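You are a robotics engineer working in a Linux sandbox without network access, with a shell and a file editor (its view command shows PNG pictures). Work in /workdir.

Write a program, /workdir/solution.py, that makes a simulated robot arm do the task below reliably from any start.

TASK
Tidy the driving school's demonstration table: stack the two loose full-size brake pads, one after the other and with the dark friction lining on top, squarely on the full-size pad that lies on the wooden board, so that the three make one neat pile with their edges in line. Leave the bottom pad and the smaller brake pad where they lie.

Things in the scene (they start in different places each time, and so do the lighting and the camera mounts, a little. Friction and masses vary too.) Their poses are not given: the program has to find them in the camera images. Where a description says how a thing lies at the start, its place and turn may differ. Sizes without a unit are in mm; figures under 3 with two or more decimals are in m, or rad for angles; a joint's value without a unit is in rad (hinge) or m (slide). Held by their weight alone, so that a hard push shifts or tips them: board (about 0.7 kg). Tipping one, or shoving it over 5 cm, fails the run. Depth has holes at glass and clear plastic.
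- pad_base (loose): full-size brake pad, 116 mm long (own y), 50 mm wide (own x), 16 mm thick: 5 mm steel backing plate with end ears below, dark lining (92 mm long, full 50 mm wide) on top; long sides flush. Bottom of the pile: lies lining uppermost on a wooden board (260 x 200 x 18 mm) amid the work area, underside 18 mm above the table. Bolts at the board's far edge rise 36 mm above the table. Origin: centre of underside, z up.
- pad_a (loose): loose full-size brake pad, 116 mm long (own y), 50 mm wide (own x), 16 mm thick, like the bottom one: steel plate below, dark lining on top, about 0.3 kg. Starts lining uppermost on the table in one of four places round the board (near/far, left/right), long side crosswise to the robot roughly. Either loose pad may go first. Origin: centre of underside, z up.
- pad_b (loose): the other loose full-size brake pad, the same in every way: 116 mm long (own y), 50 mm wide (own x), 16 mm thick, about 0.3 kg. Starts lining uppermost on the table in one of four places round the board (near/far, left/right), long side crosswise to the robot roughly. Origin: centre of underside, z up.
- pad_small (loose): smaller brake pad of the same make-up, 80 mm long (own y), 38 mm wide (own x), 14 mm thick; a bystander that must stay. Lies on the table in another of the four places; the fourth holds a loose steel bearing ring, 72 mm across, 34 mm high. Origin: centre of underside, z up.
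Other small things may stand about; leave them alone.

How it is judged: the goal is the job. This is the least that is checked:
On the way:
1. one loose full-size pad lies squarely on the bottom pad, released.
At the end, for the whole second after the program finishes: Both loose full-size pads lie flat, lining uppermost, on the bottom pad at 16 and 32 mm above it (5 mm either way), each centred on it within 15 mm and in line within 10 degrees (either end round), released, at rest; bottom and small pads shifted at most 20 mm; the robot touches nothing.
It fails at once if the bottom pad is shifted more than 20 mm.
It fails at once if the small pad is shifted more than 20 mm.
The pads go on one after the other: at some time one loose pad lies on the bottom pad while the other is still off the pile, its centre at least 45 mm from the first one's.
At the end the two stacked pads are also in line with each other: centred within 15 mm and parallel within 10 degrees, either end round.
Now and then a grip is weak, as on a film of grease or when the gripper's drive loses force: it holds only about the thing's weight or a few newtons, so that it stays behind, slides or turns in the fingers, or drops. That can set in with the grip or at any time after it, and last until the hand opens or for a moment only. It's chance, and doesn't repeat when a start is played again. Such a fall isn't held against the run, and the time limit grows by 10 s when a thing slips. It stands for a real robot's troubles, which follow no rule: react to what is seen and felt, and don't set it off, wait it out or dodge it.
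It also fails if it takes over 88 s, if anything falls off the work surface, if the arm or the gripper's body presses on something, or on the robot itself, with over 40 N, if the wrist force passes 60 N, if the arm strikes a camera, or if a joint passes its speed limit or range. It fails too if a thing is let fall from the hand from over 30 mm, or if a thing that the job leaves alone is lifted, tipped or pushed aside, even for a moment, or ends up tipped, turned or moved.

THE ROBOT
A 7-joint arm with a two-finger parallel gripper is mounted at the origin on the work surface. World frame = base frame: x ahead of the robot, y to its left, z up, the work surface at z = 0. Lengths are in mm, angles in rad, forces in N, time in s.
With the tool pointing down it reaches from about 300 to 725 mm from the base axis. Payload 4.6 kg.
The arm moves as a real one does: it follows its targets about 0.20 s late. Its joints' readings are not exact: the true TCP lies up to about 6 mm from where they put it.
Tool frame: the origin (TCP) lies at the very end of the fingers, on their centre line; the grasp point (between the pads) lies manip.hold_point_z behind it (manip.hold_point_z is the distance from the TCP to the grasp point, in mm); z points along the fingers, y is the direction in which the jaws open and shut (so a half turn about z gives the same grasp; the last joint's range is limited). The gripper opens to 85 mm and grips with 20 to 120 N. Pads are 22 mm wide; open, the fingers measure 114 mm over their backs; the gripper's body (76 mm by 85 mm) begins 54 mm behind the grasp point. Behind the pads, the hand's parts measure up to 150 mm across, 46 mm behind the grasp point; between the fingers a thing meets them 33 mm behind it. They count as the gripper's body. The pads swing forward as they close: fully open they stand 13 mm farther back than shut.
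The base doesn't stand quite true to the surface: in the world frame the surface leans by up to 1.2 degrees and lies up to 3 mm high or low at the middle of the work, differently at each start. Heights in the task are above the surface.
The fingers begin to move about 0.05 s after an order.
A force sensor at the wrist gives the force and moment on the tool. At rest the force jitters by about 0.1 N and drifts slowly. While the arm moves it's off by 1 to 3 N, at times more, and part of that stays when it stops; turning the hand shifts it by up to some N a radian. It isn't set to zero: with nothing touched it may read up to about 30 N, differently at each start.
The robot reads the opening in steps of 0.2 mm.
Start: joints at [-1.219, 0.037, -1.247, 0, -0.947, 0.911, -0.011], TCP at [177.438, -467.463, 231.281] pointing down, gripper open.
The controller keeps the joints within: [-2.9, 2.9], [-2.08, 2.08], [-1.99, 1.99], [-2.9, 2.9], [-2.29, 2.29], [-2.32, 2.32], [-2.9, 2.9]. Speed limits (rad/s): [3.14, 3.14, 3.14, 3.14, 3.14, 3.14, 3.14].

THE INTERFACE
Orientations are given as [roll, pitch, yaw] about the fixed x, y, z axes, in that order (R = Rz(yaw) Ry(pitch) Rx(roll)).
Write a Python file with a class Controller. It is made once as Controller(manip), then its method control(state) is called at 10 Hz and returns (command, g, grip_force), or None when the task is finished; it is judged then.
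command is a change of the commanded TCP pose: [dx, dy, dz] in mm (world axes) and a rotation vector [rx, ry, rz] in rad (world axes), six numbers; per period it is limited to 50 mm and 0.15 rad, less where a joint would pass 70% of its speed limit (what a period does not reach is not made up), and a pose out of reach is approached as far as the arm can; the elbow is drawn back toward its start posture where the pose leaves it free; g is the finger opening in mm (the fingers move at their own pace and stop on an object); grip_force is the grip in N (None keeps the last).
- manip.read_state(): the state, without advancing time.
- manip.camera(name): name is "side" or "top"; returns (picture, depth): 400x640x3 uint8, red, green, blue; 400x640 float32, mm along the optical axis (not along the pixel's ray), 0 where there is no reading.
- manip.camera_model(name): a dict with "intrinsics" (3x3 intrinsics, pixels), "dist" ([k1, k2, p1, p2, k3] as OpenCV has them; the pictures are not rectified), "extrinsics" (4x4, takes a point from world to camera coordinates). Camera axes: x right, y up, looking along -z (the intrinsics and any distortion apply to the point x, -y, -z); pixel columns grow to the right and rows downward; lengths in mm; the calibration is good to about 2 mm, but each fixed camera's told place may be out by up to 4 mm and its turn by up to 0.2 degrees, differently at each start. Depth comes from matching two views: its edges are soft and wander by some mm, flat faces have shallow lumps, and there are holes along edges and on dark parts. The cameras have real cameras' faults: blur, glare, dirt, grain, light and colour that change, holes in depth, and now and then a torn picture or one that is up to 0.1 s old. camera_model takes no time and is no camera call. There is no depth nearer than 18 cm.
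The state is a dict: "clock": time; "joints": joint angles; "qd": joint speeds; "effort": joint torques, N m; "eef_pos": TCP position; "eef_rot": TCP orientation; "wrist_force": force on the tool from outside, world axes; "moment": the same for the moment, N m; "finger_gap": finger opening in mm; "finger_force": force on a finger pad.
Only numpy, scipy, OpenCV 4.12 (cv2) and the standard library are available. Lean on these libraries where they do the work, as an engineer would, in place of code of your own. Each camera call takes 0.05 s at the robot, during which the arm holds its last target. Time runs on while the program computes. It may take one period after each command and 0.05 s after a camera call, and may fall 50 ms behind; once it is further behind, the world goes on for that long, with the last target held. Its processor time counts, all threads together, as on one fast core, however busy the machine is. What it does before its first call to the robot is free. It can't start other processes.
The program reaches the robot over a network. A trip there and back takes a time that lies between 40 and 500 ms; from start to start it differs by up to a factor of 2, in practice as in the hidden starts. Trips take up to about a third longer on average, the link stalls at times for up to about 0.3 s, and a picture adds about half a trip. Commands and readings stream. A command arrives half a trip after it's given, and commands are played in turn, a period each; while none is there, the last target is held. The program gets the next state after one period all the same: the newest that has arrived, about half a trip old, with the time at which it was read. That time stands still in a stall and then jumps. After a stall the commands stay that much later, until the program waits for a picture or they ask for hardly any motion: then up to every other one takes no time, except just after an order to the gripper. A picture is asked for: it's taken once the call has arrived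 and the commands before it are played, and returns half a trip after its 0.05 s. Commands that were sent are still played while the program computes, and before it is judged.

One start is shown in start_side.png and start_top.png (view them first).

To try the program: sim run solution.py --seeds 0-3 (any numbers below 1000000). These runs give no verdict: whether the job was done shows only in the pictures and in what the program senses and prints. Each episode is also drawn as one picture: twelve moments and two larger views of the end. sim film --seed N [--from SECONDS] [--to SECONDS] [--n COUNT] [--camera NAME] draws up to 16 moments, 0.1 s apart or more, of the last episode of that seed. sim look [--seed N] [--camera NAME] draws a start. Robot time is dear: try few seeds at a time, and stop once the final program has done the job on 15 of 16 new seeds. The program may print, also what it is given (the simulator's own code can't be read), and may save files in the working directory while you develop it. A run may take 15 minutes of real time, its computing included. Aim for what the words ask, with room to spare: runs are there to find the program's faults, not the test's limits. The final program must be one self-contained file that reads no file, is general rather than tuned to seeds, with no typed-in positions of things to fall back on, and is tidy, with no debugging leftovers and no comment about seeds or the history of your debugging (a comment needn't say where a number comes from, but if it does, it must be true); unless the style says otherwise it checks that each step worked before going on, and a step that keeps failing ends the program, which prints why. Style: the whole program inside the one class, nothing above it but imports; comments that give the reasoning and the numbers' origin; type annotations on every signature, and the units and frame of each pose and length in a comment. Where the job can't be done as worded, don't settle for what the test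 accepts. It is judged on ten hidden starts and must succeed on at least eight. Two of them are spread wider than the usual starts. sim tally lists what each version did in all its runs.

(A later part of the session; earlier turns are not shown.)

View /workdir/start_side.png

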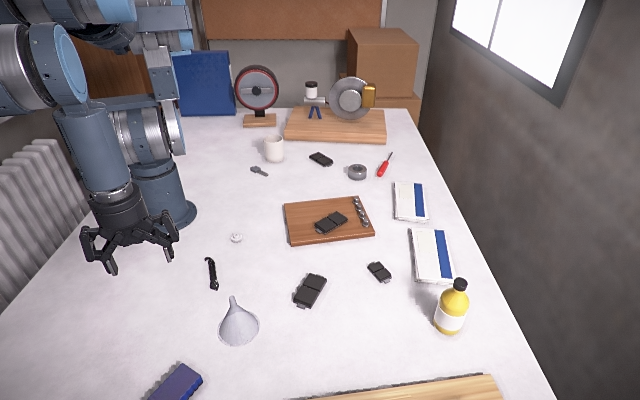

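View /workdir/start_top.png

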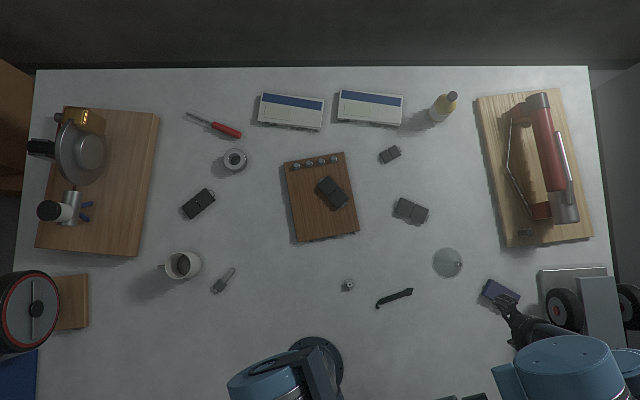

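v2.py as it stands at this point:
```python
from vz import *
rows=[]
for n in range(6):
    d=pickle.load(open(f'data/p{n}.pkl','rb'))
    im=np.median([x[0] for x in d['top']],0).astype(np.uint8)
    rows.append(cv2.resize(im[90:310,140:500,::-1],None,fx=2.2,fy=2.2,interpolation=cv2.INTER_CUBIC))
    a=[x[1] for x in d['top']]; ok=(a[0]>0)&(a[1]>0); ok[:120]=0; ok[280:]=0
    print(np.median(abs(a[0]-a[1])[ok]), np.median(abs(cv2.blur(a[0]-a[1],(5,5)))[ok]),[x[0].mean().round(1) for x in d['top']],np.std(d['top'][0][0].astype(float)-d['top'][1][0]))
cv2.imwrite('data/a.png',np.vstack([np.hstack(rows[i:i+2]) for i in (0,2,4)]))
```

```bash
cd /workdir; cat > solution.py <<'E'
from dataclasses import dataclass, field
from itertools import product
from typing import Any, Callable, Generator, Iterator, Optional, Sequence

import cv2
import numpy as np
from scipy import ndimage
from scipy.spatial.transform import Rotation


class Controller:
    """Stacks the two loose full-size brake pads on the one that lies on the board.

    The arm hides the board from the top camera, so the job is a loop: look with the arm
    parked, move one pad, park, look again. What is seen decides the next move: fetch a pad,
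    fetch it again from where it fell, set it straight on the pile, or finish.

    Units are mm, rad, N and s throughout. Frames:
      world  the robot's base frame; only the cameras' models and the commands use it.
      table  the world frame leaned to fit the work surface, z = height above that surface.
    A pad pose is [x, y, z, yaw] in the table frame: the centre of its underside and the
    heading of its long side. A hand pose is a TCP position and a Rotation in the table
    frame; the hand's x axis lies along the pad that it holds.
    """

    Steps = Generator[np.ndarray, None, Any]  # yields one command per control period

    # Sizes from the task (mm).
    THICK = 16.0
    WIDTH = 50.0
    BOARD = 18.0
    TIME_LIMIT = 88.0  # s
    # Outlines in a pad's own frame: (half length, half width, height) of the underside, the
    # plate's top and the lining's top (mm). The ears are left out, as they hardly show. The
    # 49 mm of the plate is read off the pictures; the small pad is scaled from its given size.
    FULL = np.array([[49.0, 25.0, 0.0], [49.0, 25.0, 5.0], [46.0, 25.0, 16.0]])
    SMALL = FULL * [80 / 116, 38 / 50, 14 / 16]

    # The part of the table that is mapped: the arm's reach ahead of it (table frame, mm).
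    CELL = 3.0  # about one pixel of the top camera
    MAP_X = np.arange(250.0, 790.0, CELL)
    MAP_Y = np.arange(-510.0, 510.0, CELL)
    MIDDLE = np.array([512.0, 0.0, 0.0])  # middle of the reach (world); the surface leans about it
    ZOOM = 2  # pictures are enlarged as they are rectified, for edges finer than a pixel

    # Gripping.
    TIP_CLEAR = 2.5  # mm from the fingertips down to a held pad's underside: clears the pile
    SHUT = 40.0  # mm; 10 under the pad's width, so that the gap shows a lost pad
    CARRY_GRIP = 40.0  # N; many times the pad's 3 N weight
    PLACE_GRIP = 20.0  # N; the least, so that a pad that lands early gives way in the fingers

    # Touching. Pressing the fingers on the table measured 18 N per mm, with 0.45 s from an order
    # to its reading. Letting the target lead the reading by at most LEAD bounds the force at
    # about 35 N however slow the link is.
    STIFFNESS = 18.0  # N/mm
    LEAD = 1.8  # mm
    TOUCH = 4.5  # N; above the 3 N that the sensor may be off while the arm moves

    # A pad further off than NEAT is set again while time allows; further than SOUND, always.
    NEAT = (3.0, np.radians(2.5))  # mm, rad; about a pixel at the centre and at the ends
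    SOUND = (7.0, np.radians(5.0))  # two pads that are off in opposite ways still make a pile
    MAX_TRIES = 5  # moves of one layer before giving up

    @dataclass
    class View:
        """One camera: its geometry and what it last saw."""

        matrix: np.ndarray  # 3x4, world (mm) to rectified pixels
        eye: np.ndarray  # camera centre, world (mm)
        maps: tuple  # rectifying maps for cv2.remap
        rays: np.ndarray  # per raw pixel, world direction per mm of depth
        frame: np.ndarray = field(default_factory=lambda: np.eye(4))  # table to world, as it sees it
        depth_scale: float = 1.0
        depth: Optional[np.ndarray] = None  # mm, NaN in holes
        shade: Optional[np.ndarray] = None  # rectified log brightness; pads are low
        slope: Optional[np.ndarray] = None  # its gradient, two channels
        nudge: np.ndarray = field(default_factory=lambda: np.zeros(4))  # own error at the pile (pad pose)

    @dataclass
    class Pad:
        """A pad that was seen."""

        pose: np.ndarray  # pad pose
        lean: np.ndarray = field(default_factory=lambda: np.zeros(3))  # rotation vector, table frame

    def __init__(self, manip: Any) -> None:
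        self.manip = manip
        self.views = [self._make_view(name) for name in ("top", "side")]
        self.grid = np.stack(np.meshgrid(self.MAP_X, self.MAP_Y, indexing="ij"), -1)  # table x, y
        self.frame = np.eye(4)  # table to world, for the arm
        self.heights = np.zeros(self.grid.shape[:2])  # latest height map (mm above the table)
        self.fixed_heights = self.heights  # the same at the start, without the loose pads
        self.pile: list[np.ndarray] = []  # pad poses of the finished layers, bottom pad first

        self.state: dict = {}
        self.position = np.zeros(3)  # commanded hand pose
        self.rotation = Rotation.identity()
        self.park = (self.position, self.rotation)  # hand pose in which both cameras see the work
        self.gap = 84.0  # mm
        self.grip = self.CARRY_GRIP

        # What to add to a seen pose to get the hand there; learnt from touches and from looks.
        self.aim = np.zeros(2)  # x, y (mm, table frame)
        self.aim_variance = 4.0**2 * np.eye(2)  # the cameras and the arm are each some mm out
        self.aim_yaw = 0.0
        self.aim_z: Optional[float] = None
        self.steps = self._run()

    def control(self, state: dict) -> Optional[tuple[np.ndarray, float, float]]:
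        self.state = state
        command = next(self.steps, None)
        return None if command is None else (command, self.gap, self.grip)

    # ------------------------------------------------------------------ the job

    def _run(self) -> Steps:
        try:
            yield from self._stack()
        except RuntimeError as reason:
            self._say(f"giving up: {reason}")

    def _say(self, text: str) -> None:
        print(f"[{self.state['clock']:5.1f} s] {text}")

    def _stack(self) -> Steps:
        loose = self._retry(self._survey)
        self.position, self.rotation = self._hand()
        self.park = (self.position, self.rotation)  # the start pose is clear of both views
        while loose:
            # The nearer pad goes first, so that neither is carried over the other.
            loose.sort(key=self._distance_to_pile)
            yield from self._add_layer(loose.pop(0), loose)
        self._say("done: three pads in one pile")

    def _distance_to_pile(self, pad: Pad) -> float:
        """Level distance (mm) from the bottom pad's centre."""
        return float(np.linalg.norm(pad.pose[:2] - self.pile[0][:2]))

    def _retry(self, look: Callable[..., Any], *args: Any) -> Any:
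        """A picture can be torn or spoilt, so a look that fails is taken twice more."""
        for _ in range(2):
            try:
                return look(*args)
            except RuntimeError as reason:
                self._say(f"looking again: {reason}")
        return look(*args)

    def _add_layer(self, pad: Pad, waiting: list[Pad]) -> Steps:
        """Moves `pad` until it is seen to lie squarely on the pile."""
        layer = len(self.pile)
        touch_ups = 0
        for _ in range(self.MAX_TRIES):
            pick_yaw = yield from self._pick(pad)
            placed = pick_yaw is not None and (yield from self._place(pad))
            yield from self._withdraw()
            was_flat = not pad.lean.any()
            pad = self._retry(self._find_again, pad, waiting)
            if not self._on_pile(pad):
                self._say(f"layer {layer}: the pad is not on the pile but at {pad.pose[:3].round()}")
                continue
            miss = pad.pose - self.pile[0]
            off, turn = np.linalg.norm(miss[:2]), abs(self._half_turn(miss[3]))
            self._say(f"layer {layer}: {off:.1f} mm and {np.degrees(turn):.1f} deg off the bottom pad")
            if placed and was_flat:
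                self._learn_aim(miss, pick_yaw)
            # Setting a pad again takes under 18 s; a waiting one gets 25 s, and 10 s to spare.
            time_left = self.TIME_LIMIT - self.state["clock"] - 35.0 * len(waiting)
            limit = self.NEAT if time_left > 20.0 and touch_ups < 2 else self.SOUND
            if off <= limit[0] and turn <= limit[1]:
                self.pile.append(pad.pose)
                return
            if self.TIME_LIMIT - self.state["clock"] < 14.0:
                raise RuntimeError(f"layer {layer} is not square and there is no time to set it again")
            touch_ups += 1
        raise RuntimeError(f"layer {layer} is still not in place after {self.MAX_TRIES} tries")

    def _pile_top(self) -> float:
        """Height (mm above the table) of the finished layers."""
        return self.BOARD + self.THICK * len(self.pile)

    def _on_pile(self, pad: Pad) -> bool:
        return pad.pose[2] == self._pile_top() and not pad.lean.any()

    def _learn_aim(self, miss: np.ndarray, pick_yaw: float) -> None:
        """Kalman update of the aim from how far (pad pose difference) a placed pad is off.

        The whole aiming error shows at the pile, less its part along the pad at the pick,
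        which went into the grip. Across the pad the fingers had centred it.
        """
        turn = self._half_turn(miss[3])
        if np.linalg.norm(miss[:2]) > 15.0 or abs(turn) > np.radians(5.0):
            return  # more than calibration explains: the pad moved in the fingers
        along = self._axes(self._place_yaw())[0]
        model = np.eye(2) - np.outer(along, self._axes(pick_yaw)[0])
        noise = np.eye(2) + 2.0 * np.outer(along, along)  # mm^2; the error differs at the pick
        gain = self.aim_variance @ model.T @ np.linalg.inv(model @ self.aim_variance @ model.T + noise)
        self.aim = self.aim - gain @ miss[:2]
        self.aim_variance = (np.eye(2) - gain @ model) @ self.aim_variance + np.eye(2)
        self.aim_yaw -= 0.5 * turn  # half of it is likely to be the picture's noise

    # ------------------------------------------------------------------ picking and placing

    def _pick(self, pad: Pad) -> Steps:
        """Grips `pad` across its width. Returns the hand's yaw, or None if nothing is held."""
        yaw = self._pick_yaw(pad.pose)
        self.shift, gap, roomy = self._choose_grasp(pad.pose, yaw)
        rotation = Rotation.from_rotvec(pad.lean) * self._down(yaw + self.aim_yaw)
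        up = -rotation.apply([0.0, 0.0, 1.0])
        # `level` is the TCP position that would put the open fingertips level with the underside.
        level = pad.pose[:3] + np.r_[self.aim, self.aim_z or 0.0]
        level = level + self.shift * rotation.apply([1.0, 0.0, 0.0]) - self._setback(gap) * up
        self.gap, self.grip = gap, self.CARRY_GRIP
        yield from self._travel(level + 35.0 * up, rotation)
        rest = self.state["wrist_force"]

        # Before the first touch the arm (6 mm) and the surface (3 mm) leave the height in doubt.
        doubt = 9.0 if self.aim_z is None else 4.0
        on_surface = pad.pose[2] in (0.0, self.BOARD) and not pad.lean.any()
        swing = self._setback(gap) - self._setback(self.WIDTH)  # the tips advance as they close
        # On the table or the board the tips feel for the surface; elsewhere there is none below.
        stop = -doubt - 2.0 if on_surface else swing + self.TIP_CLEAR + 1.0
        # Where a finger could land on something, it feels its way from above the pad's top.
        start = max(doubt, stop) if roomy else self.THICK + doubt
        yield from self._move([(level + start * up, rotation)], 100.0)
        touch = yield from self._creep(level, up, stop, rest, self.LEAD)
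        if touch is not None and touch > doubt + 3.0 + (0.0 if on_surface else swing):
            self._say(f"a finger met something {touch:.0f} mm above the pad's underside")
            return None
        if on_surface and touch is None:
            self._say("the fingers found no surface beside the pad")
            return None
        if touch is not None:
            stop = touch + swing + self.TIP_CLEAR
        if on_surface:
            self.aim_z = (self.aim_z or 0.0) + touch
        self.tip_height = self.TIP_CLEAR if on_surface else stop - swing
        yield from self._move([(level + stop * up, rotation)], 100.0)
        yield from self._settle(1.0)

        yield from self._set_fingers(self.SHUT)
        if not self._holding():
            self._say(f"the fingers closed to {self.state['finger_gap']:.1f} mm, not on the pad's width")
            return None
        return yaw

    def _place(self, pad: Pad) -> Steps:
        """Carries the held pad from `pad` to the pile and sets it down. False if it got lost."""
        yaw = self._place_yaw()
        rotation = self._down(yaw + self.aim_yaw)
        up = np.array([0.0, 0.0, 1.0])
        # `seat` is the TCP position at which the pad rests on the pile.
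        seat = np.r_[
            self.pile[0][:2] + self.aim + self.shift * self._axes(yaw)[0],
            self._pile_top() + self.aim_z + self.tip_height - self._setback(self.WIDTH),
        ]
        if self._on_pile(pad):
            route, hover = [], 8.0
        else:
            route, highest = self._choose_route(self.position[:2], seat[:2])
            # 18 mm leaves room for a pad that slides down the 13 mm it is held by. No higher,
            # so that a pad that drops lands gently.
            hover = max(highest - self._pile_top(), 0.0) + 18.0
        height = max(seat[2] + hover, self.position[2] + 8.0)
        lift = [(np.r_[self.position[:2], height], self.rotation)]
        carry = [(np.r_[point, height], rotation) for point in [*route, seat[:2]]]
        for path, speed in ((lift, 120.0), (carry, 220.0)):
            yield from self._move(path, speed, while_holding=True)
        if self._holding():
            yield from self._arrive(*carry[-1])

        rest = self.state["wrist_force"]
        self.grip = self.PLACE_GRIP
        touch = None
        if self._holding():
            yield from self._move([(seat + min(hover, 14.0) * up, rotation)], 60.0, while_holding=True)
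            # Only a pad that has slid lands this early, and the light grip then bounds the force.
            touch = yield from self._creep(seat, up, 3.5, rest, 2.0 * self.LEAD, while_holding=True)
        if touch is None:
            touch = yield from self._creep(seat, up, -5.0, rest, self.LEAD, while_holding=True)
        if not self._holding():
            self._say("the pad slipped out of the fingers")
            return False
        if touch is None:
            self._say("the pad went down to the pile's height without a firm touch")
        elif abs(touch) < 4.0:
            self.aim_z += touch
        else:
            self._say(f"the pad touched down {touch:.0f} mm above the pile's height")
        return True

    def _withdraw(self) -> Steps:
        """Lets go of whatever is between the fingers, rises straight up and parks."""
        # 8 mm a side frees a pad; an empty hand need not open before it rises.
        if self.SHUT + 3.0 < self.state["finger_gap"] and self.gap == self.SHUT:
            yield from self._set_fingers(max(self.WIDTH, self.state["finger_gap"]) + 16.0)
        position, rotation = self.park
        clear = self.position - 40.0 * self.rotation.apply([0.0, 0.0, 1.0])
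        path = [(clear, self.rotation), (np.r_[self._within_reach(clear), position[2]], self.rotation)]
        yield from self._move(path + self._arc(*path[-1], position, rotation), 400.0)

    def _holding(self) -> bool:
        # The reading is the pad's width, or up to its 52.5 mm diagonal if it was gripped askew.
        return abs(self.state["finger_gap"] - self.WIDTH) < 4.0

    def _place_yaw(self) -> float:
        """Hand yaw on the pile: of the two that fit, the one nearer the last joint's middle."""
        base = self.pile[0]
        bearing = np.arctan2(base[1], base[0])  # at this yaw the last joint is about at zero
        return bearing + self._half_turn(base[3] - bearing)

    def _pick_yaw(self, pose: np.ndarray) -> float:
        """Hand yaw at a pad pose that needs the least turning on the way to the pile."""
        yaw = self._place_yaw() + self._half_turn(pose[3] - self._place_yaw())
        twist = yaw - np.arctan2(pose[1], pose[0])
        return yaw - np.pi * np.sign(twist) if abs(twist) > 2.4 else yaw  # the joint ends at 2.9

    def _choose_grasp(self, pose: np.ndarray, yaw: float) -> tuple[float, float, bool]:
        """Shift along the pad (mm), opening (mm), and whether the fingers are sure to pass."""
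        along, across = np.moveaxis((self.grid - pose[:2]) @ self._axes(yaw).T, -1, 0)
        best = (np.inf, 0.0, 0.0)
        for gap, shift in product((84.0, 74.0, 66.0), (0.0, 12.0, -12.0, 22.0, -22.0)):
            # A finger is 22 mm wide and 15 mm thick; 7 mm more for the aim. The first 10 mm
            # beside the pad are skipped: its own soft edge lies there in the height map.
            under = (abs(along - shift) < 18.0) & (abs(across) > 35.0) & (abs(across) < gap / 2 + 22.0)
            rise = self.heights[under].max(initial=0.0) - pose[2]
            if rise < 9.0:  # half the board's height, and above the depth's lumps
                return shift, gap, gap == 84.0
            best = min(best, (rise + 0.1 * abs(shift), shift, gap))
        return best[1], best[2], False

    def _choose_route(self, start: np.ndarray, end: np.ndarray) -> tuple[list[np.ndarray], float]:
        """A way (table x, y) round things that a falling pad would hit, and its highest obstacle."""
        things = self._raised(self.fixed_heights) > 8.0
        things &= np.linalg.norm(self.grid - self.pile[0][:2], axis=-1) > 70.0
        aside = self._axes(np.arctan2(*(end - start)[::-1]))[1]
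        options = []
        for detour in (0.0, 40.0, -40.0, 80.0, -80.0, 120.0, -120.0):
            via = (start + end) / 2 + detour * aside
            if detour and not 350.0 < np.linalg.norm(via) < 680.0:
                continue
            off_track = np.ones(things.shape, np.uint8)
            cells = (np.array([start, via, end]) - self.grid[0, 0]) / self.CELL
            cv2.polylines(off_track, [cells[:, ::-1].round().astype(np.int32)], False, 0)
            swept = cv2.distanceTransform(off_track, cv2.DIST_L2, 3) * self.CELL < 70.0  # pad's reach
            cost = np.count_nonzero(things & swept) + 0.5 * abs(detour)
            options.append((cost, detour, via, float(self.fixed_heights[swept].max())))
        _, detour, via, highest = min(options)
        return ([via] if detour else []), highest

    @staticmethod
    def _setback(gap: float) -> float:
        """How far (mm) the fingertips stand behind the TCP at an opening (mm).

        They swing on an arc; a 57 mm link starting at -5.9 deg gives the stated 13 mm at 85.
        """
        shut = np.radians(-5.9)
        return 57.0 * (np.cos(shut) - np.sqrt(1.0 - (np.sin(shut) + gap / 114.0) ** 2))

    # ------------------------------------------------------------------ moving

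    @staticmethod
    def _down(yaw: float) -> Rotation:
        """The hand pointing straight at the table, its x axis at `yaw`."""
        return Rotation.from_euler("xyz", [np.pi, 0.0, yaw])

    @staticmethod
    def _axes(yaw: Any) -> np.ndarray:
        """Unit vectors along and across heading `yaw`, as rows; `yaw` may be an array."""
        cos, sin = np.cos(yaw), np.sin(yaw)
        return np.stack([np.stack([cos, sin], -1), np.stack([-sin, cos], -1)], -2)

    @staticmethod
    def _half_turn(angle: float) -> float:
        """`angle` within a quarter turn of zero: a pad is the same either end round."""
        return (angle + np.pi / 2) % np.pi - np.pi / 2

    @staticmethod
    def _within_reach(position: np.ndarray) -> np.ndarray:
        """Table x, y (mm) drawn in to where the arm surely reaches at travelling height."""
        return position[:2] * min(1.0, 660.0 / np.linalg.norm(position[:2]))

    def _hand(self) -> tuple[np.ndarray, Rotation]:
        """The hand pose as last read."""
        lean = self.frame[:3, :3]
        rotation = Rotation.from_matrix(lean.T) * Rotation.from_euler("xyz", self.state["eef_rot"])
        return (self.state["eef_pos"] - self.frame[:3, 3]) @ lean, rotation

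    def _command(self, position: np.ndarray, rotation: Rotation) -> np.ndarray:
        """The command (world axes) that takes the target to a hand pose."""
        change = [position - self.position, (rotation * self.rotation.inv()).as_rotvec()]
        self.position, self.rotation = position, rotation
        return (change @ self.frame[:3, :3].T).ravel()

    def _move(self, path: Sequence[tuple], speed: float, while_holding: bool = False) -> Steps:
        """Sends the target through hand poses at `speed` (mm/s), without waiting for the arm."""
        positions = np.array([self.position] + [pose[0] for pose in path])
        angles = Rotation.concatenate([self.rotation] + [pose[1] for pose in path]).as_euler("xyz")
        knots = np.c_[positions, np.unwrap(angles, axis=0)]
        twist = knots[:, 5] - np.arctan2(knots[:, 1], knots[:, 0])  # about the last joint's angle
        # A period may turn the hand by 0.15 rad and a joint by 0.22 rad; stay well below both.
        periods = np.max([
            np.linalg.norm(np.diff(positions, axis=0), axis=1) / (0.1 * speed),
            np.linalg.norm(np.diff(knots[:, 3:], axis=0), axis=1) / 0.12,
            abs(np.diff(twist)) / 0.17,
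        ], axis=0)
        times = np.r_[0.0, np.cumsum(periods + 1e-6)]
        ramp = 4  # periods; a running mean over them eases the start, the corners and the stop
        ticks = np.arange(2 - ramp, np.ceil(times[-1]) + ramp)
        line = np.array([np.interp(ticks, times, column) for column in knots.T])
        for pose in np.lib.stride_tricks.sliding_window_view(line, ramp, axis=1).mean(-1).T:
            if while_holding and not self._holding():
                return
            yield self._command(pose[:3], Rotation.from_euler("xyz", pose[3:]))

    def _arc(self, start: np.ndarray, turn_from: Rotation, end: np.ndarray, turn_to: Rotation) -> list[tuple]:
        """Hand poses round the base from `start` to `end`; a straight line would pass too near it."""
        ends = []
        for position, rotation in ((start, turn_from), (end, turn_to)):
            bearing = np.arctan2(position[1], position[0])
            # Yaw is taken from the bearing, so that the last joint does not pass its stop.
            roll, pitch, twist = (Rotation.from_euler("z", -bearing) * rotation).as_euler("xyz")
            ends.append([np.linalg.norm(position[:2]), bearing, position[2], roll % (2 * np.pi), pitch, twist])
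        return [
            (np.array([radius * np.cos(bearing), radius * np.sin(bearing), z]),
             Rotation.from_euler("xyz", [roll, pitch, twist + bearing]))
            for radius, bearing, z, roll, pitch, twist in np.linspace(*ends, 9)[1:]
        ]

    def _travel(self, position: np.ndarray, rotation: Rotation) -> Steps:
        """From the parking pose to a hand pose: over the clutter at parking height, then down."""
        above = np.r_[self._within_reach(position), self.park[0][2]]
        path = self._arc(self.position, self.rotation, above, rotation)
        path += [(position + [0.0, 0.0, 60.0], rotation), (position, rotation)]
        yield from self._move(path, 400.0)
        yield from self._arrive(position, rotation)

    def _settle(self, tolerance: float) -> Steps:
        """Waits until the hand is within `tolerance` (mm) of its target. False if it stops short."""
        moved = self.state["clock"]
        while True:
            position, rotation = self._hand()
            turn = (rotation * self.rotation.inv()).magnitude()
            if np.linalg.norm(position - self.position) < tolerance and turn < 0.01:
                return True
            if abs(self.state["qd"]).max() > 0.03:
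                moved = self.state["clock"]
            if self.state["clock"] - moved > 1.2:  # longer than a trip, a stall and the arm's lag
                self.position, self.rotation = position, rotation
                return False
            yield np.zeros(6)

    def _arrive(self, position: np.ndarray, rotation: Rotation) -> Steps:
        """Makes sure of a hand pose: what the controller clips from a command is not made up."""
        for _ in range(3):
            if (yield from self._settle(1.5)):
                return
            yield from self._move([(position, rotation)], 100.0)
        raise RuntimeError(f"the arm cannot reach {position.round()}")

    def _creep(self, origin: np.ndarray, up: np.ndarray, stop: float, rest: np.ndarray, lead: float,
               while_holding: bool = False) -> Steps:
        """Feels down the line through `origin` along `up` (table frame) to `stop` mm above `origin`.

        `rest` is the wrist force with nothing touched. Returns the height (mm above `origin`)
        of a touch, with the target taken back there, or None if nothing was touched.
        """
        normal = self.frame[:3, :3] @ up
        deadline = self.state["clock"] + 15.0  # twice the longest descent
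        while self.state["clock"] < deadline:
            if while_holding and not self._holding():
                return None
            height = (self._hand()[0] - origin) @ up
            push = (self.state["wrist_force"] - rest) @ normal
            if push > self.TOUCH:
                touch = height + min(push / self.STIFFNESS, self.LEAD)
                yield self._command(origin + touch * up, self.rotation)
                return touch
            target = (self.position - origin) @ up
            if target < stop + 0.01 and height < stop + max(lead - self.LEAD, 0.8):
                return None
            target = min(target, max(target - lead / 3.5, height - lead, stop))
            yield self._command(origin + target * up, self.rotation)
        raise RuntimeError("the arm does not follow its target down")

    def _set_fingers(self, gap: float) -> Steps:
        """Orders an opening (mm) and waits until the fingers reach it or stop on something."""
        self.gap = gap
        began = steady = self.state["clock"]
        first = last = self.state["finger_gap"]
        while self.state["clock"] - began < 2.5 and abs(self.state["finger_gap"] - gap) > 1.5:
            if abs(self.state["finger_gap"] - last) > 0.5:
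                last, steady = self.state["finger_gap"], self.state["clock"]
            if abs(last - first) > 3.0 and self.state["clock"] - steady > 0.15:
                return
            yield np.zeros(6)

    # ------------------------------------------------------------------ cameras

    def _make_view(self, name: str) -> View:
        model = self.manip.camera_model(name)
        intrinsics, dist = np.array(model["intrinsics"]), np.array(model["dist"])
        extrinsics = np.diag([1.0, -1.0, -1.0, 1.0]) @ model["extrinsics"]  # to OpenCV's axes
        to_world = np.linalg.inv(extrinsics)
        zoomed = np.diag([self.ZOOM, self.ZOOM, 1.0]) @ intrinsics
        size = (640 * self.ZOOM, 400 * self.ZOOM)
        maps = cv2.initUndistortRectifyMap(intrinsics, dist, None, zoomed, size, cv2.CV_32FC1)
        pixels = np.stack(np.meshgrid(np.arange(640.0), np.arange(400.0)), -1).reshape(-1, 1, 2)
        flat = cv2.undistortPoints(pixels, intrinsics, dist).reshape(-1, 2)
        rays = np.c_[flat, np.ones(len(flat))] @ to_world[:3, :3].T
        return self.View(zoomed @ extrinsics[:3], to_world[:3, 3], maps, rays)

    def _capture(self) -> None:
        """Takes three pictures with each camera; their median drops a torn one and some grain."""
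        for name, view in zip(("top", "side"), self.views):
            pictures, depths = zip(*[self.manip.camera(name) for _ in range(3)])
            first, second, third = pictures
            picture = np.maximum(np.minimum(first, second), np.minimum(np.maximum(first, second), third))
            count = np.count_nonzero(depths, axis=0)
            view.depth = (np.sum(depths, axis=0) / np.where(count, count, np.nan)).ravel()
            # Both the wood and the table are brighter in red than a pad. Taking off some blue
            # keeps wood in shadow apart from the grey pad; the logarithm evens out the lighting.
            logs = np.log(picture.astype(np.float32) + 10.0)
            view.shade = cv2.remap(1.5 * logs[..., 0] - 0.5 * logs[..., 2], *view.maps, cv2.INTER_CUBIC)
            smooth = cv2.GaussianBlur(view.shade, (0, 0), 1.0)
            slope = [cv2.Sobel(smooth, cv2.CV_32F, *order, scale=self.ZOOM / 8) for order in ((1, 0), (0, 1))]
            # Strong edges are flattened, so that one of them cannot outvote three faint ones.
            damping = np.sqrt(cv2.magnitude(*slope) + 0.03)
            view.slope = cv2.merge([part / damping for part in slope])

    def _fit_table(self) -> None:
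        """Finds the surface's lean in each camera's depth, and from it the table frame."""
        slopes = []
        for view in self.views:
            points = view.eye + view.rays[::3] * view.depth[::3, None] - self.MIDDLE
            points = points[np.all(abs(points) < [270.0, 480.0, 30.0], axis=1)]
            if len(points) < 1000:
                raise RuntimeError("a camera has no depth on the table")
            design = np.c_[points[:, :2], np.ones(len(points))]
            plane = np.array([0.0, 0.0, np.median(points[:, 2])])
            for band in (15.0, 10.0, 7.0, 5.0, 5.0, 5.0):  # mm; narrows until only table is left
                inside = abs(points[:, 2] - design @ plane) < band
                plane = np.linalg.lstsq(design[inside], points[inside, 2], rcond=None)[0]
            # The depth puts the surface up to 9 mm off, where it is known to be within 3 mm:
            # most of that is an error of scale.
            view.depth_scale = view.eye[2] / (view.eye[2] - plane[2])
            view.frame = self._leaned(plane[:2])
            slopes.append(plane[:2])
        self.frame = self._leaned(np.mean(slopes, axis=0))

    def _leaned(self, slope: np.ndarray) -> np.ndarray:
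        """Table-to-world transform (4x4, mm) of a surface that rises by `slope` along x and y."""
        frame = np.eye(4)
        frame[:3, :3] = Rotation.from_rotvec([slope[1], -slope[0], 0.0]).as_matrix()
        frame[:3, 3] = self.MIDDLE - frame[:3, :3] @ self.MIDDLE
        return frame

    def _map_heights(self) -> None:
        """Bins both cameras' depth into the height map."""
        shape = self.grid.shape[:2]
        total, weight = np.zeros(shape), np.zeros(shape)
        # The side camera smears edges along its slanting rays, so it mainly fills in holes.
        for view, trust in zip(self.views, (1.0, 0.2)):
            world = view.eye + view.rays * (view.depth_scale * view.depth[:, None])
            points = (world - view.frame[:3, 3]) @ view.frame[:3, :3]
            cells = (points[:, :2] - self.grid[0, 0]) / self.CELL + 0.5
            keep = np.all((cells >= 0) & (cells < shape), axis=1) & (abs(points[:, 2] - 80.0) < 100.0)
            index = np.ravel_multi_index(cells[keep].astype(int).T, shape)
            total += trust * np.bincount(index, points[keep, 2], total.size).reshape(shape)
            weight += trust * np.bincount(index, minlength=total.size).reshape(shape)
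        total, weight = (cv2.GaussianBlur(layer, (0, 0), 1.0) for layer in (total, weight))
        seen = weight > 0.02
        nearest = ndimage.distance_transform_edt(~seen, return_distances=False, return_indices=True)
        self.heights = (total / np.maximum(weight, 0.02))[tuple(nearest)]

    def _raised(self, layer: np.ndarray) -> np.ndarray:
        """How far a map stands above its surroundings, for things under 80 mm across."""
        size = int(80.0 / self.CELL) | 1
        return cv2.morphologyEx(layer, cv2.MORPH_TOPHAT, np.ones((size, size), np.uint8))

    def _footprint(self, pose: np.ndarray, margin: float) -> np.ndarray:
        """Map cells within `margin` (mm) of the lining of a pad at `pose`."""
        local = (self.grid - pose[:2]) @ self._axes(pose[3]).T
        return np.all(abs(local) < self.FULL[2, :2] + margin, axis=-1)

    def _peaks(self, layer: np.ndarray, count: int) -> Iterator[np.ndarray]:
        """Table x, y (mm) of the strongest pad-sized blobs in a map."""
        smooth = cv2.GaussianBlur(layer, (0, 0), 18.0 / self.CELL)
        cells = np.argwhere(smooth == ndimage.maximum_filter(smooth, int(45.0 / self.CELL)))
        for cell in cells[np.argsort(-smooth[tuple(cells.T)])[:count]]:
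            yield self.grid[tuple(cell)]

    def _height_near(self, point: np.ndarray) -> float:
        """Height (mm) of the map round a table x, y."""
        return float(np.median(self.heights[np.linalg.norm(self.grid - point, axis=-1) < 16.0]))

    # ------------------------------------------------------------------ fitting outlines

    @staticmethod
    def _project(view: View, points: np.ndarray) -> np.ndarray:
        """Rectified pixels of table points (mm)."""
        matrix = view.matrix @ view.frame
        pixels = points @ matrix[:, :3].T + matrix[:, 3]
        return (pixels[..., :2] / pixels[..., 2:]).astype(np.float32)

    @staticmethod
    def _parallax(view: View, points: np.ndarray) -> np.ndarray:
        """How far (table x, y) a camera's ray through each table point runs on per mm it drops."""
        ray = points - (view.eye - view.frame[:3, 3]) @ view.frame[:3, :3]
        return ray[..., :2] / -ray[..., 2:]

    def _sides(self, view: View, poses: np.ndarray, shape: np.ndarray) -> tuple[np.ndarray, ...]:
        """For the four sides of N pad poses, the edge that bounds the pad as the camera sees it.

        Returns the outward normals (N, 4, 2), and (N, 4) each: the edge's distance from the
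        centre, its height, and the distance at which it appears on the underside's plane (mm).
        """
        normals = self._axes(poses[:, 3:] + np.arange(4) * np.pi / 2)[..., 0, :]
        run = np.einsum("nsk,nk->ns", normals, self._parallax(view, poses[:, :3]))
        halves = shape[:, [0, 1, 0, 1]].T
        reach = halves + run[..., None] * shape[:, 2]
        outer = reach.argmax(-1)
        return normals, halves[np.arange(4), outer], shape[outer, 2], reach.max(-1)

    def _edges(self, view: View, poses: np.ndarray, shape: np.ndarray, count: int) -> tuple[np.ndarray, np.ndarray]:
        """`count` table points on each side's outline, and how much brighter it gets outward there."""
        normals, half, height, _ = self._sides(view, poses, shape)
        tangents = normals[..., ::-1] * [-1.0, 1.0] * (shape[2, [1, 0, 1, 0], None] - 3.0)
        middles = poses[:, None, :2] + normals * half[..., None]
        level = middles[:, :, None] + tangents[:, :, None] * np.linspace(-1.0, 1.0, count)[:, None]
        points = np.concatenate([level, np.repeat((poses[:, 2:3] + height)[..., None, None], count, 2)], -1)
        pixels = self._project(view, points)
        slope = cv2.remap(view.slope, pixels.reshape(len(poses), -1, 2), None, cv2.INTER_LINEAR)
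        direction = pixels[:, :, -1] - pixels[:, :, 0]
        outward = direction[..., ::-1] * [-1.0, 1.0] / np.linalg.norm(direction, axis=-1, keepdims=True)
        return points, np.einsum("nspk,nsk->nsp", slope.reshape(pixels.shape), outward)

    def _match(self, views: Sequence[View], shape: np.ndarray, poses: np.ndarray, count: int) -> np.ndarray:
        """How well a free-lying pad at each pose fits. The geometric mean asks for all four sides."""
        sides = [self._edges(view, poses, shape, count)[1].mean(-1) for view in views]
        return np.mean([np.prod(np.maximum(side, 0.0) + 0.02, axis=-1) ** 0.25 - 0.02 for side in sides], axis=0)

    def _shows(self, view: View, points: np.ndarray, poses: np.ndarray) -> np.ndarray:
        """1 where a table point (N, 4, count, 3) appears outside the pad at its pose, 0 inside."""
        normals, _, _, reach = self._sides(view, poses, self.FULL)
        run = self._parallax(view, points)
        offset = points[..., :2] + run * (points[..., 2:] - poses[:, None, None, 2:3]) - poses[:, None, None, :2]
        outside = (offset @ normals.transpose(0, 2, 1)[:, None] - reach[:, None, None]).max(-1)
        # The upright edges cut two corners off that rectangle.
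        square = self._parallax(view, poses[:, :3])[:, ::-1] * [-1.0, 1.0]
        square /= np.linalg.norm(square, axis=-1, keepdims=True) + 1e-9
        extent = abs(np.einsum("nsk,nk->ns", normals[:, :2], square)) @ self.FULL[0, :2]
        corner = abs((offset * square[:, None, None]).sum(-1)) - extent[:, None, None]
        return np.clip(0.5 + np.maximum(outside, corner) / 3.0, 0.0, 1.0)  # blurred over a pixel

    def _match_at_pile(self, poses: np.ndarray, count: int) -> np.ndarray:
        """How well a pad at each pose and the pile together fit.

        Dark on dark shows no edge, so only the outline of the whole heap is counted.
        """
        score = np.zeros(len(poses))
        for view in self.views:
            pads = [poses + view.nudge] + [(layer + view.nudge)[None] for layer in self.pile]
            for pad in pads:
                points, contrast = self._edges(view, pad, self.FULL, count)
                for other in pads:
                    if other is not pad:
                        contrast = contrast * self._shows(view, points, other)
                score += contrast.mean((1, 2))
        return score

    def _search(self, match: Callable[[np.ndarray, int], np.ndarray], pose: np.ndarray,
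                reach: float, turn: float) -> tuple[np.ndarray, float]:
        """The best pad pose within about `reach` (mm) and `turn` (rad) of `pose`, and its score."""
        # Each grid covers a step of the one before; the first has steps of about a pixel.
        grids = [(reach, 3.0, turn, np.radians(6.0), 6),
                 (3.0, 1.0, np.radians(4.5), np.radians(1.5), 12),
                 (0.9, 0.3, np.radians(1.2), np.radians(0.4), 20)]
        for span, step, sweep, notch, count in grids:
            shifts = step * np.arange(-round(span / step), round(span / step) + 1)
            turns = notch * np.arange(-round(sweep / notch), round(sweep / notch) + 1)
            poses = pose + np.stack(np.meshgrid(shifts, shifts, 0.0, turns), -1).reshape(-1, 4)
            scores = match(poses, count)
            pose = poses[scores.argmax()]
        return pose, float(scores.max())

    def _fit(self, views: Sequence[View], shape: np.ndarray, pose: np.ndarray,
             reach: float, turn: float) -> tuple[np.ndarray, float]:
        """`_search` for a free-lying pad."""
        return self._search(partial(self._match, views, shape), pose, reach, turn)

    # ------------------------------------------------------------------ looking

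    def _survey(self) -> list[Pad]:
        """First look: sets up the table frame, finds the bottom pad and returns the loose ones."""
        self._capture()
        self._fit_table()
        self._map_heights()
        guesses = self._guess_pads()
        self._align_cameras(guesses)
        self._map_heights()

        found = []
        for guess in guesses:
            fits = [self._fit(self.views, self.FULL, pose, 9.0, 0.1) for pose in guess]
            pose, score = max(fits, key=itemgetter(1))
            small = self._fit(self.views, self.SMALL, pose, 21.0, 0.2)[1]
            top = np.median(self.heights[self._footprint(pose, -8.0)])
            if score > max(small, 0.12) and abs(top - pose[2] - self.THICK) < 8.0:
                found.append((score, pose))
        poses: list[np.ndarray] = []
        for _, pose in sorted(found, key=itemgetter(0), reverse=True):
            if all(np.linalg.norm(pose[:2] - other[:2]) > self.WIDTH for other in poses):
                poses.append(pose)
        bottom = [pose for pose in poses if pose[2] == self.BOARD][:1]
        loose = [pose for pose in poses if pose[2] == 0.0][:2]
        if len(bottom) + len(loose) < 3:
            raise RuntimeError(f"found {len(bottom)} full-size pad(s) on the board and {len(loose)} on the table")

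        self._set_bottom(bottom[0])
        self.fixed_heights = self.heights.copy()
        for pose in loose:
            self.fixed_heights[self._footprint(pose, 14.0)] = 0.0  # with its ears and soft edge
        self._say(f"bottom pad at {bottom[0][:2].round()}, loose pads at "
                  f"{loose[0][:2].round()} and {loose[1][:2].round()}")
        return [self.Pad(pose) for pose in loose]

    def _guess_pads(self) -> list[list[np.ndarray]]:
        """For each dark, raised spot, the pad pose that fits best in each camera alone."""
        evidence = self._raised(self.heights).clip(0.0, self.THICK) / self.THICK
        between = np.dstack([self.grid, np.full(self.heights.shape, self.THICK + self.BOARD / 2)])
        for view in self.views:
            shade = cv2.remap(view.shade, self._project(view, between), None, cv2.INTER_LINEAR)
            evidence += self._raised(-shade).clip(0.0, 0.5)  # each camera counts half as much as depth
        guesses = []
        for point in self._peaks(evidence, 14):
            top = self._height_near(point)
            if 7.0 < top < 43.0 and 290.0 < np.linalg.norm(point) < 770.0:
                pose = np.r_[point, self.BOARD if top > self.THICK + self.BOARD / 2 else 0.0, 0.0]
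                guesses.append([self._fit([view], self.FULL, pose, 21.0, np.pi / 2)[0] for view in self.views])
        return guesses

    def _align_cameras(self, guesses: list[list[np.ndarray]]) -> None:
        """Shifts the cameras' frames to agree on the pads that both of them see well."""
        offsets, weights = [], []
        for top, side in guesses:
            score = min(self._match([view], self.FULL, pose[None], 20)[0]
                        for view, pose in zip(self.views, (top, side)))
            if np.linalg.norm(side[:2] - top[:2]) < 22.0 and abs(self._half_turn(side[3] - top[3])) < 0.1:
                offsets.append(side[:2] - top[:2])
                weights.append(score**4 + 1e-9)  # so steep that things other than pads hardly count
        if offsets:
            offset = np.average(offsets, axis=0, weights=weights)
            # An error of height misleads the slanting side camera more, so it gives way more.
            self.views[0].frame[:2, 3] -= offset * [0.4, 0.25]
            self.views[1].frame[:2, 3] += offset * [0.6, 0.75]

    def _set_bottom(self, pose: np.ndarray) -> None:
        """Notes the bottom pad's pose, and where each camera sees it, to measure the pile from."""
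        self.pile = [pose]
        for view in self.views:
            view.nudge = self._fit([view], self.FULL, pose, 0.0, 0.0)[0] - pose

    def _find_again(self, pad: Pad, waiting: list[Pad]) -> Pad:
        """Looks for the pad that was just handled, wherever it is now, and updates `waiting`."""
        self._capture()
        self._map_heights()
        known = self.fixed_heights.copy()
        for layer in self.pile[1:]:
            known[self._footprint(layer, 0.0)] += self.THICK
        # The pad is the one thing that stands above what is known to be there.
        gain = (self.heights - known).clip(0.0, self.THICK)
        for other in waiting:
            other.pose = self._fit(self.views, self.FULL, other.pose, 6.0, 0.1)[0]
            gain[self._footprint(other.pose, 12.0)] = 0.0
        gain[self.fixed_heights > 45.0] = 0.0  # the edges of tall things wander by more than a pad

        fits = [self._fit_found(point, gain) for point in self._peaks(gain, 3)
                if np.median(gain[np.linalg.norm(self.grid - point, axis=-1) < 22.0]) > self.THICK / 2]
        filled, found = max(fits, key=itemgetter(0), default=(0.0, pad))
        if filled < self.THICK / 2:
            raise RuntimeError("the pad that was moved is nowhere to be seen")
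        if len(self.pile) == 1 and self._distance_to_pile(found) > 130.0:
            # The bottom pad lies open, and a falling pad may have knocked it.
            self._set_bottom(self._fit(self.views, self.FULL, self.pile[0], 6.0, 0.1)[0])
        return found

    def _fit_found(self, point: np.ndarray, gain: np.ndarray) -> tuple[float, Pad]:
        """Fits a pad to the blob in `gain` at a table x, y; also returns its mean gain (mm)."""
        labels = ndimage.label(gain > self.THICK / 2)[0]
        near = np.linalg.norm(self.grid - point, axis=-1)
        blob = (labels == np.bincount(labels[(near < 22.0) & (labels > 0)]).argmax()) & (near < 80.0)
        centre = self.grid[blob].mean(0)
        axis = np.linalg.eigh(np.cov(self.grid[blob].T))[1][:, 1]
        pose = np.r_[centre, 0.0, np.arctan2(axis[1], axis[0])]

        inner = self._footprint(pose, -10.0)
        design = np.c_[self.grid[inner] - centre, np.ones(np.count_nonzero(inner))]
        *slope, top = np.linalg.lstsq(design, self.heights[inner], rcond=None)[0]
        along, across = self._axes(pose[3]) @ slope
        floors = np.array([0.0, self.BOARD, self._pile_top()])
        floor = floors[abs(floors + self.THICK - top).argmin()]
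        # Propped on the 16 mm of a pad or the 18 mm of the board, it slopes at least 0.15 along
        # or 0.33 across. Less than most of that is the depth's lumps.
        flat = abs(top - self.THICK - floor) < 7.0 and abs(along) < 0.13 and abs(across) < 0.28
        pose[2] = floor if flat else top - self.THICK

        if np.linalg.norm(centre - self.pile[0][:2]) < 130.0:  # near enough for outlines to merge
            pose = self._search(self._match_at_pile, pose, 9.0, 0.2)[0]
        else:
            pose = self._fit(self.views, self.FULL, pose, 12.0, 0.3)[0]
        lean = np.zeros(3) if flat else np.arctan([slope[1], -slope[0], 0.0]).clip(-0.4, 0.4)
        return float(gain[self._footprint(pose, 0.0)].mean()), self.Pad(pose, lean)
E
sed -i 's/^from itertools import product/from functools import partial\nfrom itertools import product\nfrom operator import itemgetter/' solution.py
cat > off.py <<'E'
import pickle,numpy as np,cv2,time,sys
from solution import Controller as C
np.set_printoptions(precision=2,suppress=True,linewidth=200)
class M:
    def __init__(s,d): s.d=d; s.i={'top':0,'side':0}
    def camera_model(s,n): return s.d[n+'_m']
    def camera(s,n):
        s.i[n]+=1; return s.d[n][(s.i[n]-1)%len(s.d[n])]
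def crop(c,v,im,poses,ctr):
    r=cv2.remap(im,*v.maps,cv2.INTER_CUBIC); u=c._project(v,ctr[:3]+[0,0,8]); f=3.2;S=125
    A=np.array([[f,0,S-f*u[0]],[0,f,S*.8-f*u[1]]]); o=cv2.warpAffine(r,A,(2*S,int(1.6*S)),flags=cv2.INTER_CUBIC)[...,::-1]
    o=(255*(o/210).clip(0,1)**.7).astype(np.uint8).copy()
    for p,col in poses:
        for q in c._project(v,c._edges(v,p[None],c.FULL,6)[0]).reshape(-1,2): cv2.circle(o,tuple((A@[*q,1]).round().astype(int).tolist()),1,col,-1)
    return o
if __name__=='__main__':
  rows=[]
  for f in sys.argv[1:]:
    d=pickle.load(open(f,'rb')); c=C(M(d)); c.state={'clock':0}
    t=time.process_time(); L=c._survey(); print(f,'cpu',time.process_time()-t,[v.nudge*[1,1,1,57.3] for v in c.views])
    g=c._guess_pads()
    for a in g:
        p,s=max([c._fit(c.views,c.FULL,q,9,.1) for q in a],key=lambda x:x[1])
        print('   ',p,'%.3f small %.3f'%(s,c._fit(c.views,c.SMALL,p,21,.2)[1]),np.array([c._match([v],c.FULL,p[None],20)[0] for v in c.views]),'h %.1f'%np.median(c.heights[c._footprint(p,-8)]),(a[1]-a[0])*[1,1,1,57.3])
    rows.append(np.hstack([crop(c,v,d[n][0][0],[(p,(0,255,0))],p) for p in [c.pile[0]]+[l.pose for l in L] for n,v in zip(('top','side'),c.views)]))
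  cv2.imwrite('data/a.png',np.vstack(rows))
E
OMP_NUM_THREADS=1 python3 off.py data/p?.pkl
```

View /workdir/data/a.png

```text
[  0.0 s] bottom pad at [462. -62.], loose pads at [511. 161.] and [562. 349.]
data/p0.pkl cpu 2.8309319740000003 [array([ 0. , -0.3,  0. ,  0. ]), array([-0.7,  3. ,  0. ,  0. ])]
    [462.3 -61.7  18.   -0.7] 0.506 small 0.253 [0.49 0.52] h 33.5 [-0.3  3.3  0.   0. ]
    [511.   160.7    0.    -1.46] 0.620 small 0.246 [0.62 0.62] h 14.4 [-0.3 -0.3  0.   0. ]
    [562.   349.     0.    -1.05] 0.597 small 0.275 [0.55 0.65] h 15.6 [ 0.7 -2.   0.  -0.7]
    [ 556.7  -240.2     0.      1.51] 0.183 small 0.138 [0.15 0.22] h 8.3 [-19.3   10.6    0.   168.81]
    [ 420.   -293.4     0.     -1.45] 0.137 small 0.454 [0.11 0.16] h 9.3 [  1.  -10.    0.   -0.7]
    [261.   408.    18.     1.08] 0.093 small 0.133 [0.19 0.  ] h 23.0 [ -7.7   1.7   0.  -56.5]
    [264.6  249.8    0.    -1.39] 0.107 small 0.187 [0.13 0.08] h 4.6 [-1.6 24.7  0.  -9.4]
    [ 602.1  -113.1     0.      1.15] 0.103 small 0.131 [0.13 0.08] h 19.7 [ 1.  25.1  0.   6. ]
[  0.0 s] bottom pad at [476. -23.], loose pads at [655. 218.] and [ 564. -303.]
data/p1.pkl cpu 3.2514887629999993 [array([0.3, 0.7, 0. , 0.7]), array([-0.7, -0.6,  0. , -2.6])]
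    [ 564.3  -302.7     0.      1.43] 0.554 small 0.182 [0.52 0.58] h 15.5 [ 0.7  0.6  0.  -0.7]
    [655.   217.9    0.     0.98] 0.575 small 0.264 [0.49 0.66] h 15.9 [-1.3 -0.4  0.   1.1]
    [476.4  -22.9   18.    -0.08] 0.390 small 0.219 [0.29 0.49] h 34.0 [-1.  -1.3  0.  -3.3]
    [ 426.3  -276.4     0.     -1.53] 0.177 small 0.124 [0.19 0.16] h 14.1 [ 19.7 -15.7   0.   -3.7]
    [449.3  300.3    0.     0.96] 0.116 small 0.338 [0.06 0.17] h 8.8 [-12.9  -16.7    0.   134.91]
    [561.7 -95.   18.    1.1] 0.133 small 0.154 [0.09 0.17] h 16.6 [  2.3 -13.6   0.    3.7]
    [287.3  263.7    0.    -1.33] 0.117 small 0.185 [0.08 0.16] h 5.5 [-2.6  8.   0.  -3.4]
    [590.8   -8.3   18.     1.48] 0.153 small 0.168 [0.14 0.17] h 20.6 [ 22.    0.6   0.  -18.7]
    [608.3  -1.6   0.    1.1] 0.138 small 0.130 [0.11 0.17] h 20.0 [-15.7 -21.3   0.   -0.4]
[  0.0 s] bottom pad at [520.  13.], loose pads at [ 432. -150.] and [604. 274.]
data/p2.pkl cpu 3.4281313580000017 [array([ 0.3, -0.3,  0. ,  0. ]), array([-1. ,  1.3,  0. ,  1.2])]
    [604.3  273.9    0.    -1.62] 0.661 small 0.201 [0.62 0.7 ] h 15.7 [ 0.  -0.4  0.  -1.1]
    [519.7   13.3   18.    -0.59] 0.599 small 0.276 [0.62 0.58] h 31.4 [-1.3  1.7  0.   1.1]
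    [430.4  241.     0.     1.55] 0.251 small 0.156 [0.15 0.35] h 15.1 [  -4.4   -10.6     0.   -163.41]
    [ 431.6  -149.7     0.      1.41] 0.674 small 0.227 [0.64 0.7 ] h 12.7 [ 0.7 -0.6  0.   0.4]
    [ 566.6  -272.8     0.      0.77] 0.163 small 0.522 [0.2  0.12] h 10.3 [ 33.8  -12.2    0.   -78.01]
    [254.3  426.7   18.     1.26] 0.100 small 0.103 [0.2 0. ] h 28.2 [  18.     21.2     0.   -148.21]
    [694.9    6.     0.     1.37] 0.140 small 0.221 [0.19 0.1 ] h 18.1 [-5.9 -7.6  0.  -4.5]
    [327.1  196.3    0.     1.32] 0.128 small 0.197 [0.11 0.14] h 2.7 [ -1.3  -19.6    0.   127.81]
    [646.2  -97.7    0.     1.13] 0.115 small 0.186 [0.05 0.18] h 18.1 [20.6 -2.7  0.  -5.2]
    [653.1  -64.7    0.     1.42] 0.151 small 0.186 [0.2 0.1] h 20.1 [  9.6   3.3   0.  -19.4]
[  0.0 s] bottom pad at [528. 107.], loose pads at [639. 305.] and [ 426. -339.]
data/p3.pkl cpu 2.6118799319999972 [array([0., 0., 0., 0.]), array([ 0.6, -0.4,  0. ,  0.4])]
    [528.   106.9   18.     0.58] 0.511 small 0.292 [0.53 0.5 ] h 34.5 [ 0.6 -0.1  0.   0. ]
    [638.7 305.3   0.   -1.3] 0.591 small 0.277 [0.56 0.62] h 14.7 [ 0.  -1.6  0.  -0.4]
    [ 425.6  -339.      0.     -1.59] 0.492 small 0.183 [0.44 0.54] h 14.2 [-1.4  3.4  0.   0. ]
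    [429.7  285.3    0.    -1.56] 0.171 small 0.170 [0.08 0.27] h 20.1 [ 2.1 22.3  0.  -6.4]
    [ 625.   -317.6     0.      1.37] 0.149 small 0.524 [0.13 0.17] h 7.3 [-4.  -6.3  0.  27.3]
    [690.   118.     0.     1.23] 0.113 small 0.177 [0.14 0.09] h 20.8 [ 2.3 24.6  0.   3.4]
    [ 763.3  -116.3     0.      0.47] 0.088 small 0.100 [0.1  0.07] h 19.0 [1.  1.6 0.  3.8]
[  0.0 s] bottom pad at [400. 127.], loose pads at [ 558. -182.] and [ 365. -247.]
data/p4.pkl cpu 2.9259351860000002 [array([0. , 0.3, 0. , 0. ]), array([-0.4, -0.6,  0. ,  0. ])]
    [400.   126.7   18.    -1.28] 0.488 small 0.186 [0.55 0.42] h 34.3 [-0.7 -0.7  0.   0. ]
    [475.4  282.     0.    -1.48] 0.228 small 0.156 [0.17 0.29] h 16.5 [-1.3  4.7  0.   3.8]
    [ 364.6 -247.     0.     1.2] 0.332 small 0.107 [0.34 0.32] h 15.9 [0.4 1.  0.  0.8]
    [ 558.   -182.3     0.     -1.35] 0.369 small 0.102 [0.39 0.35] h 15.1 [0.9 0.6 0.  0.4]
    [646.2  252.2    0.     1.46] 0.144 small 0.498 [0.13 0.16] h 8.4 [ -9.5  -22.1    0.   169.21]
    [297.3  269.6    0.    -0.28] 0.108 small 0.157 [0.08 0.14] h 3.4 [ 12.6 -11.8   0.   60.4]
    [573.   164.4    0.     1.22] 0.102 small 0.150 [0.08 0.12] h 20.0 [ -5.8   10.1    0.   140.21]
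    [589.7   51.     0.     1.49] 0.096 small 0.144 [0.11 0.08] h 16.2 [  8.8    0.3    0.   148.81]
[  0.0 s] bottom pad at [591.   3.], loose pads at [499. 359.] and [ 558. -312.]
data/p5.pkl cpu 2.701222573999999 [array([0. , 0. , 0. , 0.4]), array([0.7, 2.4, 0. , 3. ])]
    [ 558.   -312.3     0.      1.39] 0.559 small 0.155 [0.51 0.61] h 13.5 [ 0.6 -1.3  0.   0.8]
    [498.7  359.     0.    -1.26] 0.565 small 0.246 [0.47 0.66] h 16.6 [-1.7 -1.3  0.   0. ]
    [ 431.7  -229.7     0.      1.01] 0.162 small 0.133 [0.21 0.11] h 18.9 [ -7.   18.4   0.  -66.9]
    [591.3    2.9   18.     1.15] 0.522 small 0.239 [0.56 0.49] h 32.2 [0.9 2.3 0.  2.3]
    [456.6  230.3    0.    -0.62] 0.160 small 0.140 [0.11 0.21] h 3.6 [ 29.1  -15.4    0.   -81.01]
    [249.9 372.   18.   -1.4] 0.093 small 0.081 [0.06 0.12] h 0.4 [-34.6 -37.9   0.  -47.7]
    [315.  234.9   0.   -1. ] 0.085 small 0.159 [0.13 0.04] h 6.6 [20.  -1.9  0.  50.7]
    [694.8   32.3    0.     1.36] 0.134 small 0.223 [0.1  0.17] h 17.6 [  0.1  -8.4   0.  -10.4]
```

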